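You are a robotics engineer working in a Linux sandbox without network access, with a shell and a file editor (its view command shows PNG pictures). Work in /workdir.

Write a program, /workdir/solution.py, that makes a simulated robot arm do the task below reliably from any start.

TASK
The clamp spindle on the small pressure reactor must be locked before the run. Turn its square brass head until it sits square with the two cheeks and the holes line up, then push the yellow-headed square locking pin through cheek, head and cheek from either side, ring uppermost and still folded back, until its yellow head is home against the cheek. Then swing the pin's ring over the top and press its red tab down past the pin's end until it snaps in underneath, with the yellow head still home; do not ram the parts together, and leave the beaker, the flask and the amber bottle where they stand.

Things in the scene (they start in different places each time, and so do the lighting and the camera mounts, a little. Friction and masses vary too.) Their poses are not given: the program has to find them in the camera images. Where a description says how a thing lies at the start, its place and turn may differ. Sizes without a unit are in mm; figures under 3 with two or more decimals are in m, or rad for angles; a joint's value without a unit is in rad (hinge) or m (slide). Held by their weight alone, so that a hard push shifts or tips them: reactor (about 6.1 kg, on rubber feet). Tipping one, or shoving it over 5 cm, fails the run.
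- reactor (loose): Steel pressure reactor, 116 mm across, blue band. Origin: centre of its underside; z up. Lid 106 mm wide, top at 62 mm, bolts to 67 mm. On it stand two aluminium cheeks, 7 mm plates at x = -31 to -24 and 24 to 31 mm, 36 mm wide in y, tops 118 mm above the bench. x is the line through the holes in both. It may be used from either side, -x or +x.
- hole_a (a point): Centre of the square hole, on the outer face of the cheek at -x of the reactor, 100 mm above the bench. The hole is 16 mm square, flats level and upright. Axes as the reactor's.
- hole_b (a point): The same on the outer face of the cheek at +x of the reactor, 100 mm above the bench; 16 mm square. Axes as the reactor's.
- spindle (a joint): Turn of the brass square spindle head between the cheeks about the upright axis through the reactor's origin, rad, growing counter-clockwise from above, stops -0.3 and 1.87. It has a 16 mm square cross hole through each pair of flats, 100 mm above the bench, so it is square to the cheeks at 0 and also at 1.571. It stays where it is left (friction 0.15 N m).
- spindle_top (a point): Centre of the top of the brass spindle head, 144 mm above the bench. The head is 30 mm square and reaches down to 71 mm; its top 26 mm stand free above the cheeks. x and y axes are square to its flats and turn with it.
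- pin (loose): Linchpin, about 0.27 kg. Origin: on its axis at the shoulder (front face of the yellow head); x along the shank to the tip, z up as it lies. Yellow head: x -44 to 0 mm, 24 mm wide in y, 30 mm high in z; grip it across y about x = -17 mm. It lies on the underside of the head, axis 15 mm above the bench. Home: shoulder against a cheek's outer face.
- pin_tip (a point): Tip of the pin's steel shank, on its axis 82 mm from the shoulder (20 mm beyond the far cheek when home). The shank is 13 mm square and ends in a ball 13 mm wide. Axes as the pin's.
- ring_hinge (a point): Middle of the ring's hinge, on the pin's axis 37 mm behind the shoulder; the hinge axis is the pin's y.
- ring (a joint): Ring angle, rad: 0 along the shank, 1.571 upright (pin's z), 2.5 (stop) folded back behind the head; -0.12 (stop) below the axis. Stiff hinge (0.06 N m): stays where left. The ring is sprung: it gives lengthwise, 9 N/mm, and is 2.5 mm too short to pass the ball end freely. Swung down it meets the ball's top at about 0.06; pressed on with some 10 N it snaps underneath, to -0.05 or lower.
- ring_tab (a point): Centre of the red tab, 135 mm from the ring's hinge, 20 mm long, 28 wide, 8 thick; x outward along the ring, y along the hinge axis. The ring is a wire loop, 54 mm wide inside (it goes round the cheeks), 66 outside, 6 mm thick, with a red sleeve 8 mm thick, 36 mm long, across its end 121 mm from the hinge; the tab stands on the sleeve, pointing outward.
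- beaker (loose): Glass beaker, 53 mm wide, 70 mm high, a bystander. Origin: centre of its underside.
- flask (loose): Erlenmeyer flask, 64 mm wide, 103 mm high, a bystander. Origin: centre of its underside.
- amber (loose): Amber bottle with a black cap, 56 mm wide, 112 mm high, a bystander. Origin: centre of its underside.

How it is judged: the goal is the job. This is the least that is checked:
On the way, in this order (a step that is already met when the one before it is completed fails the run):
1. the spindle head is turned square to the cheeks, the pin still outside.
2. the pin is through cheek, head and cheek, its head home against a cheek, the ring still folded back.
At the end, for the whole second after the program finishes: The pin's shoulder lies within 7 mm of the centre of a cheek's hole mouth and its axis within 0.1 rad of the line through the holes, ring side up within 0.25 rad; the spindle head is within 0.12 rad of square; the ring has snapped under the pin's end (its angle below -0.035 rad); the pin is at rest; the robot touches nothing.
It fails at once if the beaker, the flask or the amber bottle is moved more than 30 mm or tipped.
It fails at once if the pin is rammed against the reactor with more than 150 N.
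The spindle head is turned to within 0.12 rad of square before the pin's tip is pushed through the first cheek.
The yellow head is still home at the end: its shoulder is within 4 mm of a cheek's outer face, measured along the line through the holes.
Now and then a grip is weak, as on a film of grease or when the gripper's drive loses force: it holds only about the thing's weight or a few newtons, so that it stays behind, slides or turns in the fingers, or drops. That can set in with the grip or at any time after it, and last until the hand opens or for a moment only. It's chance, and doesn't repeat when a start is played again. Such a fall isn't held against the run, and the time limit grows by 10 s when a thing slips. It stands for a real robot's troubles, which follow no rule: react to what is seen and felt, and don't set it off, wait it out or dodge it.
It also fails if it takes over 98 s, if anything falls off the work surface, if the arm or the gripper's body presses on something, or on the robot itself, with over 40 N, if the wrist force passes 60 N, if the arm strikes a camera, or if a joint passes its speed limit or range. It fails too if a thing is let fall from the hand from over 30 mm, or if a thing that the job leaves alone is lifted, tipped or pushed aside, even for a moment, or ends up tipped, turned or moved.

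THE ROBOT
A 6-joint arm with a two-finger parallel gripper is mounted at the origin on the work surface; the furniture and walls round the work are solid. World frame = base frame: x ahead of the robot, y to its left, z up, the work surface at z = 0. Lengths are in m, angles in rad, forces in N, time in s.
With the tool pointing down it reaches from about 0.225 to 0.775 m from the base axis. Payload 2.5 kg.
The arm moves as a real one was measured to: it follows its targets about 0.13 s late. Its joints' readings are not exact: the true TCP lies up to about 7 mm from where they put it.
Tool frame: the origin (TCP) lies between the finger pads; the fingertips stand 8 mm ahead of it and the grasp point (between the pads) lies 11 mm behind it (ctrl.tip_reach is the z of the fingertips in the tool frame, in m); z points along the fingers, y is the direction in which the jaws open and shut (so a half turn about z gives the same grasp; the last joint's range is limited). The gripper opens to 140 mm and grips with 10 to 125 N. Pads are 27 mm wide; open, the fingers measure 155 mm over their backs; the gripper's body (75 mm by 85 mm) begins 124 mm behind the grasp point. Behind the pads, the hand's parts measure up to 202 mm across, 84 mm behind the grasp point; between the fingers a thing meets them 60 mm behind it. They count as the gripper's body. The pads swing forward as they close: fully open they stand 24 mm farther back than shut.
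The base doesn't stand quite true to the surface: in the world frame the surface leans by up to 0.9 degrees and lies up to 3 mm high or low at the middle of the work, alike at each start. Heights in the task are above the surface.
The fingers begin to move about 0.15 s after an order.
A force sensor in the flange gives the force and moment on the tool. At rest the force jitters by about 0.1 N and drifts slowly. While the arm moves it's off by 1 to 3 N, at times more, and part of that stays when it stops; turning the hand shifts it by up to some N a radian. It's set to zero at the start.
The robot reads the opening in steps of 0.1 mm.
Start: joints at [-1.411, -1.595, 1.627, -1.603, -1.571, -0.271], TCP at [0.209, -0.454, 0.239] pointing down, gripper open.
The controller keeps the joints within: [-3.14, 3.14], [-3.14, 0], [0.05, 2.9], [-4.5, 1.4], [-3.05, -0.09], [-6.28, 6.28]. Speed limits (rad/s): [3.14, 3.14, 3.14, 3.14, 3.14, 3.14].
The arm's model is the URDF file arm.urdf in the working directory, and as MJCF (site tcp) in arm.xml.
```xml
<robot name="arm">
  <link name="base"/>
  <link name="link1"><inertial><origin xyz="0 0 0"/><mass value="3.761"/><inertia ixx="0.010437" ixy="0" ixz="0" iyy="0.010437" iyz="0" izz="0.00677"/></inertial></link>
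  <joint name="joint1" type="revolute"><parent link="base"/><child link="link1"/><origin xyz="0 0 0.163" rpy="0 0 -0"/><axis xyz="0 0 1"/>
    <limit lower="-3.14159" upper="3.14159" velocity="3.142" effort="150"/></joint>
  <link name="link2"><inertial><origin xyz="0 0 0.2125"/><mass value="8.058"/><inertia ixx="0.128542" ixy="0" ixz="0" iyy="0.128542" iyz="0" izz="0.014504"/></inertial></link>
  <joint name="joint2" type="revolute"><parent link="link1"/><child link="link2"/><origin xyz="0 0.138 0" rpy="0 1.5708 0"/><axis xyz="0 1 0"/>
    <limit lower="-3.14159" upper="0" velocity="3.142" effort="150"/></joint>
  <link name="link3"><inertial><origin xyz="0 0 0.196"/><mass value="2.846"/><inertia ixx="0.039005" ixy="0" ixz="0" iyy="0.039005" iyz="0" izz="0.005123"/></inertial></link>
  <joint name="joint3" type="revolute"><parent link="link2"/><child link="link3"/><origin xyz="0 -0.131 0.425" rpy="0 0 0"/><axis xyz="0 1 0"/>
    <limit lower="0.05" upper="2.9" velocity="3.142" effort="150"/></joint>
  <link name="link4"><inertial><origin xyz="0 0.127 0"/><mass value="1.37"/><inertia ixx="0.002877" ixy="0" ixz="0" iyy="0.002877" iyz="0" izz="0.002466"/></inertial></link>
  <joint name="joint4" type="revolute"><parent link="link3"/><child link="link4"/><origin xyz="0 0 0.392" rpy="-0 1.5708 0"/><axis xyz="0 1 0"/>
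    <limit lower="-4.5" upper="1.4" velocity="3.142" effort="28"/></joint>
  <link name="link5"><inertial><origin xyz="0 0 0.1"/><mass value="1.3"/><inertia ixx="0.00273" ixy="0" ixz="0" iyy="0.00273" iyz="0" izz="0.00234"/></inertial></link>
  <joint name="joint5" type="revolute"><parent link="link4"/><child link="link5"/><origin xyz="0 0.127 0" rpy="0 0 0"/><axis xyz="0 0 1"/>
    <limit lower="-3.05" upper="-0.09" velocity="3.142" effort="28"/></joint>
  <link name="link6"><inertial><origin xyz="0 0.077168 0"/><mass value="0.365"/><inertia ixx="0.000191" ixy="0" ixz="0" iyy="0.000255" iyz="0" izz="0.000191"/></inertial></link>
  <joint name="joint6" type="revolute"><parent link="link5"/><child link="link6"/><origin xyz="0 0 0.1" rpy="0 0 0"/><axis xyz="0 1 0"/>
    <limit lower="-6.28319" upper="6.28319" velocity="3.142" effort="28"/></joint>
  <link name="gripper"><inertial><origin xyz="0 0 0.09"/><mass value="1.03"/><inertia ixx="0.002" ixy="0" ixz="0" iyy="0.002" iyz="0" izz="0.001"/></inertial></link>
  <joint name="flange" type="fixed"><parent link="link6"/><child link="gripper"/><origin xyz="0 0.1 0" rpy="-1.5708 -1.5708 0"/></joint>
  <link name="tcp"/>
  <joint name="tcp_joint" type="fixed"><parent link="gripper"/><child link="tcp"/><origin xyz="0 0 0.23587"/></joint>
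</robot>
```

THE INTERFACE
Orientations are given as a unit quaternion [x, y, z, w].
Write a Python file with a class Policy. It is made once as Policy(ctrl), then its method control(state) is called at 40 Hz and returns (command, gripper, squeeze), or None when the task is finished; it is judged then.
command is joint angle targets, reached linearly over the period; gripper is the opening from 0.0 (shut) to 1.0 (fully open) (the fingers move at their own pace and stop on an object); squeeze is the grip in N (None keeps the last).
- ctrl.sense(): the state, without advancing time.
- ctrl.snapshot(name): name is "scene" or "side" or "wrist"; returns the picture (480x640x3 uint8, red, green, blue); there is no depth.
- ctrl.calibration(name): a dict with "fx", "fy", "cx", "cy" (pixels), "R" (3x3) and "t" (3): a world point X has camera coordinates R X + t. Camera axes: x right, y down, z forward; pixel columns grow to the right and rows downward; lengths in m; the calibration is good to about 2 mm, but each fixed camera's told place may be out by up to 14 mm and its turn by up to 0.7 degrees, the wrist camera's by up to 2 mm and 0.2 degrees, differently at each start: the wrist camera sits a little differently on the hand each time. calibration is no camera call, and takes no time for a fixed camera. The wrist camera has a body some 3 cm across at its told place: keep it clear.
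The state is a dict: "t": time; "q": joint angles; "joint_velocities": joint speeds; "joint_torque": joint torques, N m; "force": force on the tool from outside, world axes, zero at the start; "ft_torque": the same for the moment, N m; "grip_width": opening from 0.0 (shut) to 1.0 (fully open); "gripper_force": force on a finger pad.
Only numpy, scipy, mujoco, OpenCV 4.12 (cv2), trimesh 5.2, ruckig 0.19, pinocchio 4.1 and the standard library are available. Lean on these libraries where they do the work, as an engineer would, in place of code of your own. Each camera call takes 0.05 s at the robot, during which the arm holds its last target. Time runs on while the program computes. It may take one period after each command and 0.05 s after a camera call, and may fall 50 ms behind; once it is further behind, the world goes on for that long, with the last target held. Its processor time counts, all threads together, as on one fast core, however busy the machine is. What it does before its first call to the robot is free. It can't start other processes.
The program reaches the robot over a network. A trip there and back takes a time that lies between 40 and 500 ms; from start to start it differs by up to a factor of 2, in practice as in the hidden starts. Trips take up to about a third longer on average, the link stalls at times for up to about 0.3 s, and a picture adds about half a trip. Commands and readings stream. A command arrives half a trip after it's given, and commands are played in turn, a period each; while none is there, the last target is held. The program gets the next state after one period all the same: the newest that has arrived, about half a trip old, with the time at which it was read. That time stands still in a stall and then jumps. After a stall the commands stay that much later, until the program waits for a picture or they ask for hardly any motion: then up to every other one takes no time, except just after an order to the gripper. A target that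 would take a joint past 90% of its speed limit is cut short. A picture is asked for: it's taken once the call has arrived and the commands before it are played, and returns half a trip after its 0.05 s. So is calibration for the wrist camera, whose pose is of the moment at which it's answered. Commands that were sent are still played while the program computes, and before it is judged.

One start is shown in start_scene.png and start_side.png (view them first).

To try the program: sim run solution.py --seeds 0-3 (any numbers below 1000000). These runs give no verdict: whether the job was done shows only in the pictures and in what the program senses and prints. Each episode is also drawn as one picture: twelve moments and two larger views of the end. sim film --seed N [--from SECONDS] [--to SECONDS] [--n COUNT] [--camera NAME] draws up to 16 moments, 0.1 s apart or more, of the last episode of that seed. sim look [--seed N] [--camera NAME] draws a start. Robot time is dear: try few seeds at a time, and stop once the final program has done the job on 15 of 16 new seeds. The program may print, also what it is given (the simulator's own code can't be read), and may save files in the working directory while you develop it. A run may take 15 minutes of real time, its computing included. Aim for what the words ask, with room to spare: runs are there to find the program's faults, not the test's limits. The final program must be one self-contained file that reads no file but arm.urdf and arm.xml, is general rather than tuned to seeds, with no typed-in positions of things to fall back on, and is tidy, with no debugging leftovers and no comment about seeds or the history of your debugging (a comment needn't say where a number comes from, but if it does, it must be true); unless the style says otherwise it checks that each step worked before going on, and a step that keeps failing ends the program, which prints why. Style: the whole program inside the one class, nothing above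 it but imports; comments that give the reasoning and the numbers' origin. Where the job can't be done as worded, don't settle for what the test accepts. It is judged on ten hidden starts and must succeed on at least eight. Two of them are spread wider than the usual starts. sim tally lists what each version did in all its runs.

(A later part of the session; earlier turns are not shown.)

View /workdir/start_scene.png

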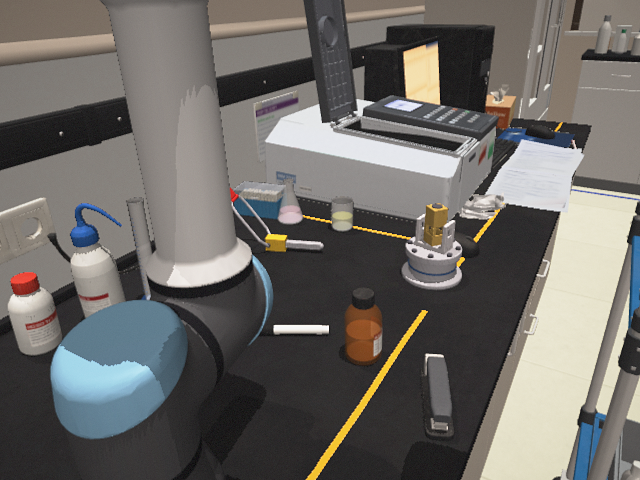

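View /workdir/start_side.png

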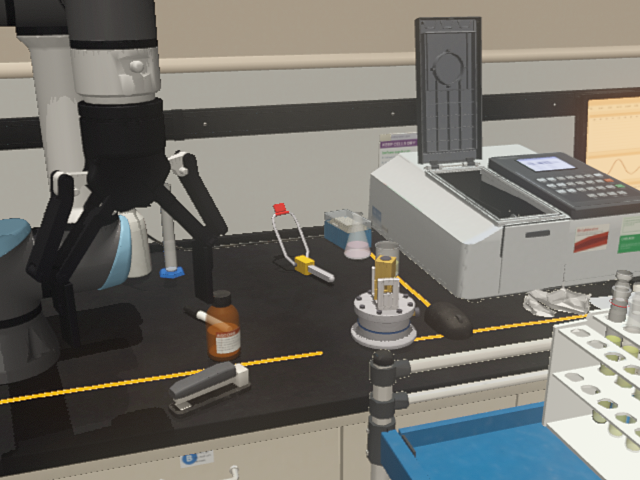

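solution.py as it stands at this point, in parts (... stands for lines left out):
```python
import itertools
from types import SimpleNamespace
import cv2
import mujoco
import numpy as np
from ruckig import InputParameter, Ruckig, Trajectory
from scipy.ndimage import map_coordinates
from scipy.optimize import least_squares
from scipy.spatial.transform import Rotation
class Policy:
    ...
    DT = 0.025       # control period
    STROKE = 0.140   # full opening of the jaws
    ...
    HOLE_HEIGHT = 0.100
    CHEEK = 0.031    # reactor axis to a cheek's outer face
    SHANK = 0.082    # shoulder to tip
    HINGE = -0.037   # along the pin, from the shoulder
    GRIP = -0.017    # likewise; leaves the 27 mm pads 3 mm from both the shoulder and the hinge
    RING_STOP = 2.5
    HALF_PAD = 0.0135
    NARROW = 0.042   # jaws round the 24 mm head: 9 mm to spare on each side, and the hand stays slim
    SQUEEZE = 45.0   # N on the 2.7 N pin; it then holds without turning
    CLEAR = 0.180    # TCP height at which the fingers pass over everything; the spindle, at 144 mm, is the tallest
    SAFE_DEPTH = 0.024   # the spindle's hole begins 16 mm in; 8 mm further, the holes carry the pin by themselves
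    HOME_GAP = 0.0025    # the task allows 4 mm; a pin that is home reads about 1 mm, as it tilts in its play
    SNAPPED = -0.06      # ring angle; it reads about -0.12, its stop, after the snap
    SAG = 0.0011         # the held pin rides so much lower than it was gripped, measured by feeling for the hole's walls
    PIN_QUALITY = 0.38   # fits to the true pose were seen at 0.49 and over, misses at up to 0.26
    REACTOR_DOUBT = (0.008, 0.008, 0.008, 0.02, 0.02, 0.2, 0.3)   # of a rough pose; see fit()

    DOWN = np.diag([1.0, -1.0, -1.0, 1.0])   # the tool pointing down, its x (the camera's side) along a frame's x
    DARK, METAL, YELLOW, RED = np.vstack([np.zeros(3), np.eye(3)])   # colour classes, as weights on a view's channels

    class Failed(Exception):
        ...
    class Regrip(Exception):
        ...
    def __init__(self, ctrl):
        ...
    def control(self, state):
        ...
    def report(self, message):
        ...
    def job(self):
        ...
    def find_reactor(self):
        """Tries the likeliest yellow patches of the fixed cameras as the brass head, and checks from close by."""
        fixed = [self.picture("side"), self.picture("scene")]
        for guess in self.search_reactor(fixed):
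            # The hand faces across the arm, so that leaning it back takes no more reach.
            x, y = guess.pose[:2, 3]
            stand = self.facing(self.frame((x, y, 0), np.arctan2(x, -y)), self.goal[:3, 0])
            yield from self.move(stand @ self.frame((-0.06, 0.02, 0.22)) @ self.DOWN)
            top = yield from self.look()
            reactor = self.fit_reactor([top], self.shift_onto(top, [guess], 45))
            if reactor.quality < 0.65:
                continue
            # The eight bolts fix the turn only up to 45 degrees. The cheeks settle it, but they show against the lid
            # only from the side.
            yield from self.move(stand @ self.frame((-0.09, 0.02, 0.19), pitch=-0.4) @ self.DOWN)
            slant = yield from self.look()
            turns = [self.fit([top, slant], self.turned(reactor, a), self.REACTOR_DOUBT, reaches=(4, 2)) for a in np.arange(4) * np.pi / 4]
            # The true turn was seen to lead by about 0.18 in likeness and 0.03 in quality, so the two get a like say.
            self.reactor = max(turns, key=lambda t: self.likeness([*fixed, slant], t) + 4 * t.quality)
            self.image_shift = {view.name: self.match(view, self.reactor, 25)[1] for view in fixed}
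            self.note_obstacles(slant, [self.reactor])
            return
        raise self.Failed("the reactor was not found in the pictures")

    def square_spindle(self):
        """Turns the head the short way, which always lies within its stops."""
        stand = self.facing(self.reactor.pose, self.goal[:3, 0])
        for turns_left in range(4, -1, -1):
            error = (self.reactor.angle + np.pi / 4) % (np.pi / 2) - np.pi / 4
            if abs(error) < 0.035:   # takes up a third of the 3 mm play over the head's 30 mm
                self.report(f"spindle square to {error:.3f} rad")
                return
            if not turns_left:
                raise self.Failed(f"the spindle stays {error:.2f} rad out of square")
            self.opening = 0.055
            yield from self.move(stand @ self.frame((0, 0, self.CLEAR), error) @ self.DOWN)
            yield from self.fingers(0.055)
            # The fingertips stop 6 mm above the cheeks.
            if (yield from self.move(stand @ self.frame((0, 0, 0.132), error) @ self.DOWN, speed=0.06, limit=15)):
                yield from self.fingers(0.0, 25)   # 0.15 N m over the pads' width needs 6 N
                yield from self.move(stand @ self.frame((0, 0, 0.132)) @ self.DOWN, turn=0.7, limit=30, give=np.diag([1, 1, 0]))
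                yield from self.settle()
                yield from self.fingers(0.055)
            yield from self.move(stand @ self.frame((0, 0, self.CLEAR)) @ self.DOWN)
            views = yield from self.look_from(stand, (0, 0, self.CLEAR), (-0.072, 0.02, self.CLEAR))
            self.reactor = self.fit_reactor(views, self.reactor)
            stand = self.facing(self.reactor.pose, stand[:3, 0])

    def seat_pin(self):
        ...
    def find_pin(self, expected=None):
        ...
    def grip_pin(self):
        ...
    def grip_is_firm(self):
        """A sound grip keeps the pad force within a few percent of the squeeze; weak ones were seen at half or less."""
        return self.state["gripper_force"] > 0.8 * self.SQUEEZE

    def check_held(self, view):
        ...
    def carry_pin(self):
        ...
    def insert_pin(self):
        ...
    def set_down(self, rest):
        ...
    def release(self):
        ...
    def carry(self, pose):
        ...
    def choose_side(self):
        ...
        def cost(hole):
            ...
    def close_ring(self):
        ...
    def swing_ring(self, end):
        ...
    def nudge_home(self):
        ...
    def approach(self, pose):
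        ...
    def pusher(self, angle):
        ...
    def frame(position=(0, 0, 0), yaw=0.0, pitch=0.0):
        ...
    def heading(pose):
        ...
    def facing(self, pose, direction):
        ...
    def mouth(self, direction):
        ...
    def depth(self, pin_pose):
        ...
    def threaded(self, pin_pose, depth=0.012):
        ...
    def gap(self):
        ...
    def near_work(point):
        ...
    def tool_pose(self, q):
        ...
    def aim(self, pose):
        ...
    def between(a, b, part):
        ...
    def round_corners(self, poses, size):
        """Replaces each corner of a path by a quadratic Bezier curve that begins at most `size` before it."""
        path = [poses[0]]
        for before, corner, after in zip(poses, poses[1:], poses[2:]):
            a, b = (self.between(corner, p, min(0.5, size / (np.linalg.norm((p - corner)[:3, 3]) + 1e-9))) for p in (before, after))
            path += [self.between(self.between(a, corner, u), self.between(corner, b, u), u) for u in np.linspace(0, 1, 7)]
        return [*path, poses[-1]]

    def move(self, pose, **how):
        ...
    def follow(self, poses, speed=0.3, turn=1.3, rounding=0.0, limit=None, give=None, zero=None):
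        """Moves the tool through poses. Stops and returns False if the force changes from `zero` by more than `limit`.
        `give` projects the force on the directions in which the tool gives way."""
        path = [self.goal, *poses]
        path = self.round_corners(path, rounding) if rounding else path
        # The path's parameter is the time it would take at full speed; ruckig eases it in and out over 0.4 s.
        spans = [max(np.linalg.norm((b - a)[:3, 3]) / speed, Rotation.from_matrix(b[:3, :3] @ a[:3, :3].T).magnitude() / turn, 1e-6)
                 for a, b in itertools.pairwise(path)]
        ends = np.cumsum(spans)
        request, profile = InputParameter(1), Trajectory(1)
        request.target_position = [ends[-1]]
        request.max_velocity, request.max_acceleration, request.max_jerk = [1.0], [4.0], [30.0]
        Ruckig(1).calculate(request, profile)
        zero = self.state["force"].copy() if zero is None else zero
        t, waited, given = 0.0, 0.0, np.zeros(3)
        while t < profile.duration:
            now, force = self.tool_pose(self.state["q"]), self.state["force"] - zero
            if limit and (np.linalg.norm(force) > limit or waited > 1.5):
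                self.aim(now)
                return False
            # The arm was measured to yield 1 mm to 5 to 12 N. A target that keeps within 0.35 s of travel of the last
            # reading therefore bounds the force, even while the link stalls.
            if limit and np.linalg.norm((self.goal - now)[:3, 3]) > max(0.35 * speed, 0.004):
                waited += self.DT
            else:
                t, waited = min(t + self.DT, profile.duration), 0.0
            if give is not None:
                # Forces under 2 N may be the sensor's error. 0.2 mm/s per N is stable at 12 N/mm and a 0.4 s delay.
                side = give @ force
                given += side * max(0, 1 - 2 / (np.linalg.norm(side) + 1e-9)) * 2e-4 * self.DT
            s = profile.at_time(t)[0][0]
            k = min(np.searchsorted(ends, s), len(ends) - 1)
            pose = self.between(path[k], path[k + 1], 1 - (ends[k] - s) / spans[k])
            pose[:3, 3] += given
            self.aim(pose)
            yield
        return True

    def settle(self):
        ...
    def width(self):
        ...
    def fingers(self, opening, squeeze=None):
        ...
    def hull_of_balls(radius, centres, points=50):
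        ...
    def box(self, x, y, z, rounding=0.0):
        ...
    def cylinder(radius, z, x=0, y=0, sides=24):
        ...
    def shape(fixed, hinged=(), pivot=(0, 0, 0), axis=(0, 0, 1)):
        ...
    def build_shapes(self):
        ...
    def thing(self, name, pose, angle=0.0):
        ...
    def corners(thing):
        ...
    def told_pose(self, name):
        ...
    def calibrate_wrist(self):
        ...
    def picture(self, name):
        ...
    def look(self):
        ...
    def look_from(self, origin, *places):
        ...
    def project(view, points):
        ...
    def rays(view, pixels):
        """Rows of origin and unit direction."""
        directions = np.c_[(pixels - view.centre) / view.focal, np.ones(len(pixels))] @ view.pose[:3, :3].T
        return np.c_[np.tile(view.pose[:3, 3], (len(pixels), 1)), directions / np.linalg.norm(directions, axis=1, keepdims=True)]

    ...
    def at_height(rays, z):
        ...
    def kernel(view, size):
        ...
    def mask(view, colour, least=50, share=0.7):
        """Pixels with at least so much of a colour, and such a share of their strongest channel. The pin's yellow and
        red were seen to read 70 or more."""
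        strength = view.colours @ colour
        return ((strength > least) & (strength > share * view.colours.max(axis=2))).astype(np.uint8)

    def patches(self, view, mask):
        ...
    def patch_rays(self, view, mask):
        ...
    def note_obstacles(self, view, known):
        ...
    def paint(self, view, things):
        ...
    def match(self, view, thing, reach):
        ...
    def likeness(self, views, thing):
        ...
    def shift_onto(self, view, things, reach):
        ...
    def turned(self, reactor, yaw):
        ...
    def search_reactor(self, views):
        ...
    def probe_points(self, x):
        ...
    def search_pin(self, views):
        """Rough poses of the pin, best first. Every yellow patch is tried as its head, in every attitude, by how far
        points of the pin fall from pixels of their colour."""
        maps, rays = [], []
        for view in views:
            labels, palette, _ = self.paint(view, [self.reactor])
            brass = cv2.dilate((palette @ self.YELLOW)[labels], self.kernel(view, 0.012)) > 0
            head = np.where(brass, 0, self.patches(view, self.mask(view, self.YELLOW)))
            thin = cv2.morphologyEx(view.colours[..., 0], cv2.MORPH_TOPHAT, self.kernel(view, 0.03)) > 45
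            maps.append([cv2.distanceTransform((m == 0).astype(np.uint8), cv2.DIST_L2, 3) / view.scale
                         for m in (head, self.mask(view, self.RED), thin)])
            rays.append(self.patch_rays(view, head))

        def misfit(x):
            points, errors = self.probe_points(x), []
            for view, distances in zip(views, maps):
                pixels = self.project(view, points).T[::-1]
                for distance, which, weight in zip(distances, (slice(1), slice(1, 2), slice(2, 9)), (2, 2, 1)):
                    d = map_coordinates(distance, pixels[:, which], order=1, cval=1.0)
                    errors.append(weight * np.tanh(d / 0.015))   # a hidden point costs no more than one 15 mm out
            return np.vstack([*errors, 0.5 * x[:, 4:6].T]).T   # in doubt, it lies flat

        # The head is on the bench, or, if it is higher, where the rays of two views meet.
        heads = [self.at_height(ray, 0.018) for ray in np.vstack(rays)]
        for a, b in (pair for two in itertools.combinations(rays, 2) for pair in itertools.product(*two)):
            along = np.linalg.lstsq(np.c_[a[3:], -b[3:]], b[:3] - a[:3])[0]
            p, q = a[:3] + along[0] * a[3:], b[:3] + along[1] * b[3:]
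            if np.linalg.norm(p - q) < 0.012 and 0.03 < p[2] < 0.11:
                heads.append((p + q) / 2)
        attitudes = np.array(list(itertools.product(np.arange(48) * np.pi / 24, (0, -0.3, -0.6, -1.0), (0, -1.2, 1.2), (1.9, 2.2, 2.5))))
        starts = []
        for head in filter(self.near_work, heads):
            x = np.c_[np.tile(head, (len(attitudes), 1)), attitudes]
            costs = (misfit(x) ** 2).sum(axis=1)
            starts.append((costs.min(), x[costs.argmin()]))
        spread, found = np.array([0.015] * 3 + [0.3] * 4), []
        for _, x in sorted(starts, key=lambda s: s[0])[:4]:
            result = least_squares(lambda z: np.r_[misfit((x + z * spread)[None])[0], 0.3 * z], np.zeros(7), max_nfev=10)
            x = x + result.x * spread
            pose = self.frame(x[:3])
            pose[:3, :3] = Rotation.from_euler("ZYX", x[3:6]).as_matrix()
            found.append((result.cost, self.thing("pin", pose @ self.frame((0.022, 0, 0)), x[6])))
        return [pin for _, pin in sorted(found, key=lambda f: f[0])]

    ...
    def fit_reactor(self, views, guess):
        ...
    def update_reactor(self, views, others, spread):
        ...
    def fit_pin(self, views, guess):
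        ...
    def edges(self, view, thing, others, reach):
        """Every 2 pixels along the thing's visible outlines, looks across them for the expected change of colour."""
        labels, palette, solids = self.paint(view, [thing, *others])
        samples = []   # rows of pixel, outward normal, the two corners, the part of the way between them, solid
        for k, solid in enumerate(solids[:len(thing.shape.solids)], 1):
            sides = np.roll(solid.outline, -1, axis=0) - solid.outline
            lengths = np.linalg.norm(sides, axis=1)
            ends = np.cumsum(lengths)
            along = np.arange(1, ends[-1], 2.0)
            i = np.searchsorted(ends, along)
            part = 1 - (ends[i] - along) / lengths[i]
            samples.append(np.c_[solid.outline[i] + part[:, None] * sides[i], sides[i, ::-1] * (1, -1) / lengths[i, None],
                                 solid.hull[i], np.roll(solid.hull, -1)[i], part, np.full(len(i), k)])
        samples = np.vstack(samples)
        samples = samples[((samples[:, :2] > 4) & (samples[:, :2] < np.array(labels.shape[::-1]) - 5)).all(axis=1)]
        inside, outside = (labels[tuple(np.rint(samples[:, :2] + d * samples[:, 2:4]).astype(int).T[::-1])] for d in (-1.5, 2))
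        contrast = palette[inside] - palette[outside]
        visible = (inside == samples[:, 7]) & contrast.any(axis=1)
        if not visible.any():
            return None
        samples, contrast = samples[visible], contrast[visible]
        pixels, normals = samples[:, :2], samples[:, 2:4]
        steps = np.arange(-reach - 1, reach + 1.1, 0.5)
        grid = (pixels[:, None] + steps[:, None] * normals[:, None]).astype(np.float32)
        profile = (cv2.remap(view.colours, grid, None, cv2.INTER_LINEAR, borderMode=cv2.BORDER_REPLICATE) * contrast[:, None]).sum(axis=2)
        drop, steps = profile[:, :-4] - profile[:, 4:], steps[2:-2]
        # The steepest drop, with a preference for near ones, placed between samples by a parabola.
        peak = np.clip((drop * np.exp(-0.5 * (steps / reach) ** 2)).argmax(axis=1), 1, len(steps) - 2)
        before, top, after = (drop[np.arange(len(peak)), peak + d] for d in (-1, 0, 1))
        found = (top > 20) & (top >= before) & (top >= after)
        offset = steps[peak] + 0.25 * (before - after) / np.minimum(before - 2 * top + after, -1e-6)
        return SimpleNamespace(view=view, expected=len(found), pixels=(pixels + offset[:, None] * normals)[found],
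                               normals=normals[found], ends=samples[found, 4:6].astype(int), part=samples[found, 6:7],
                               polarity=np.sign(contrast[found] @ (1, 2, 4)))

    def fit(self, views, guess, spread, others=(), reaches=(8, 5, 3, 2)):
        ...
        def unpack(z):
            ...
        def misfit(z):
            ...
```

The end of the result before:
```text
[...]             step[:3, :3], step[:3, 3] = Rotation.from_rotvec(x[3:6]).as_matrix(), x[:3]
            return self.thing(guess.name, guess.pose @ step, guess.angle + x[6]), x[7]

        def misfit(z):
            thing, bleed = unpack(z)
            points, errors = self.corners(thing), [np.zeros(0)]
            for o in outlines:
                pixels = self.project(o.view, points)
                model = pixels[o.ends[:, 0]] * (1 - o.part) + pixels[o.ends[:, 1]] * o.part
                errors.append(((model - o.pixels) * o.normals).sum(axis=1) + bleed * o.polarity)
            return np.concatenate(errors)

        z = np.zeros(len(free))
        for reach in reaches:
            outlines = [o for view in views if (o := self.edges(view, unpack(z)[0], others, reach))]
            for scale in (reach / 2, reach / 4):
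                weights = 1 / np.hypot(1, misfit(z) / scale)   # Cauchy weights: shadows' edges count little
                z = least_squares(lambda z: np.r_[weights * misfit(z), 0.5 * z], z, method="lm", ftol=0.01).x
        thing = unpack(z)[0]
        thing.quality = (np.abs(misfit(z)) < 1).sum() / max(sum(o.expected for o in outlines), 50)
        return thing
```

```bash
cd /workdir && python - <<'E'
s=open('solution.py').read()
def rep(a,b):
    global s
    assert s.count(a)==1,a
    s=s.replace(a,b)
rep('''weak ones were seen at half or less."""''','''weak ones were seen under 60 %."""''')
rep('''    PIN_QUALITY = 0.38   # fits to the true pose were seen at 0.49 and over, misses at up to 0.26''',
    '''    PIN_QUALITY = 0.38   # fits to the true pose were seen at about 0.5 and over, clear misses at up to 0.26''')
rep('''        """Pixels with at least so much of a colour, and such a share of their strongest channel. The pin's yellow and
        red were seen to read 70 or more."""''','''        """Pixels with at least so much of a colour, and such a share of their strongest channel. The defaults pass the
        pin's yellow and red, which are far purer than the brass or the walls."""''')
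rep('''            turns = [self.fit([top, slant], self.turned(reactor, a), self.REACTOR_DOUBT, reaches=(4, 2)) for a in np.arange(4) * np.pi / 4]
''','''            turns = [self.fit([top, slant], self.turned(reactor, yaw), self.REACTOR_DOUBT, reaches=(4, 2))
                     for yaw in np.arange(4) * np.pi / 4]
''')
rep('''            a, b = (self.between(corner, p, min(0.5, size / (np.linalg.norm((p - corner)[:3, 3]) + 1e-9))) for p in (before, after))
''','''            a, b = (self.between(corner, p, min(0.5, size / (np.linalg.norm((p - corner)[:3, 3]) + 1e-9)))
                    for p in (before, after))
''')
rep('''        spans = [max(np.linalg.norm((b - a)[:3, 3]) / speed, Rotation.from_matrix(b[:3, :3] @ a[:3, :3].T).magnitude() / turn, 1e-6)
                 for a, b in itertools.pairwise(path)]
''','''        spans = [max(np.linalg.norm((b - a)[:3, 3]) / speed,
                     Rotation.from_matrix(b[:3, :3] @ a[:3, :3].T).magnitude() / turn, 1e-6)
                 for a, b in itertools.pairwise(path)]
''')
rep('''        attitudes = np.array(list(itertools.product(np.arange(48) * np.pi / 24, (0, -0.3, -0.6, -1.0), (0, -1.2, 1.2), (1.9, 2.2, 2.5))))
''','''        yaws, pitches, rolls, rings = np.arange(48) * np.pi / 24, (0, -0.3, -0.6, -1.0), (0, -1.2, 1.2), (1.9, 2.2, 2.5)
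        attitudes = np.array(list(itertools.product(yaws, pitches, rolls, rings)))
''')
rep('''        profile = (cv2.remap(view.colours, grid, None, cv2.INTER_LINEAR, borderMode=cv2.BORDER_REPLICATE) * contrast[:, None]).sum(axis=2)
''','''        colours = cv2.remap(view.colours, grid, None, cv2.INTER_LINEAR, borderMode=cv2.BORDER_REPLICATE)
        profile = (colours * contrast[:, None]).sum(axis=2)
''')
rep('''        return np.c_[np.tile(view.pose[:3, 3], (len(pixels), 1)), directions / np.linalg.norm(directions, axis=1, keepdims=True)]
''','''        directions /= np.linalg.norm(directions, axis=1, keepdims=True)
        return np.c_[np.tile(view.pose[:3, 3], (len(pixels), 1)), directions]
''')
rep('''                yield from self.move(stand @ self.frame((0, 0, 0.132)) @ self.DOWN, turn=0.7, limit=30, give=np.diag([1, 1, 0]))
''','''                square = stand @ self.frame((0, 0, 0.132)) @ self.DOWN
                yield from self.move(square, turn=0.7, limit=30, give=np.diag([1, 1, 0]))
''')
open('solution.py','w').write(s)
E
python -m py_compile solution.py && awk 'length>126{print FILENAME":"NR": "length}' solution.py; python -m pyflakes solution.py 2>&1 | head; time sim run solution.py --seeds 100-103
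```

```text
solution.py:821: 129
solution.py:851: 127
seed 100: ran (50.81 s, 2.33 s of it while the program computed)
  peaks (forces smoothed over 0.04 s; joint_speed as a share of its limit): {'wrist_N': 13.68, 'joint_speed': 0.33}
  printed:
     13.3 s: spindle square to 0.001 rad
     36.0 s: pin home to 1.4 mm, ring at 2.27 rad
     49.3 s: ring at -0.117 rad, pin home to 0.6 mm
seed 101: ran (49.31 s, 2.42 s of it while the program computed)
  peaks (forces smoothed over 0.04 s; joint_speed as a share of its limit): {'wrist_N': 15.08, 'joint_speed': 0.53}
  printed:
     14.1 s: spindle square to 0.007 rad
     35.1 s: pin home to 1.3 mm, ring at 2.29 rad
     47.8 s: ring at -0.121 rad, pin home to 0.4 mm
seed 102: ran (50.61 s, 2.24 s of it while the program computed)
  peaks (forces smoothed over 0.04 s; joint_speed as a share of its limit): {'wrist_N': 14.16, 'joint_speed': 0.33}
  printed:
     14.7 s: spindle square to 0.002 rad
     36.4 s: pin home to 1.3 mm, ring at 2.31 rad
     49.1 s: ring at -0.114 rad, pin home to 0.4 mm
seed 103: ran (59.32 s, 2.66 s of it while the program computed)
  peaks (forces smoothed over 0.04 s; joint_speed as a share of its limit): {'wrist_N': 16.61, 'joint_speed': 0.46}
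  printed:
     13.1 s: spindle square to -0.001 rad
     21.5 s: the grip has slipped; taking the pin again
     44.5 s: pin home to 1.3 mm, ring at 2.39 rad
     57.8 s: ring at -0.113 rad, pin home to 0.6 mm
seed 100 drawn, picture: /workdir/pics/film_39_100.png
seed 101 drawn, picture: /workdir/pics/film_39_101.png
seed 102 drawn, picture: /workdir/pics/film_39_102.png
seed 103 drawn, picture: /workdir/pics/film_39_103.png
4 run

real	1m52.811s
user	0m0.024s
sys	0m0.012s
```

View /workdir/pics/film_39_100.png

View /workdir/pics/film_39_103.png

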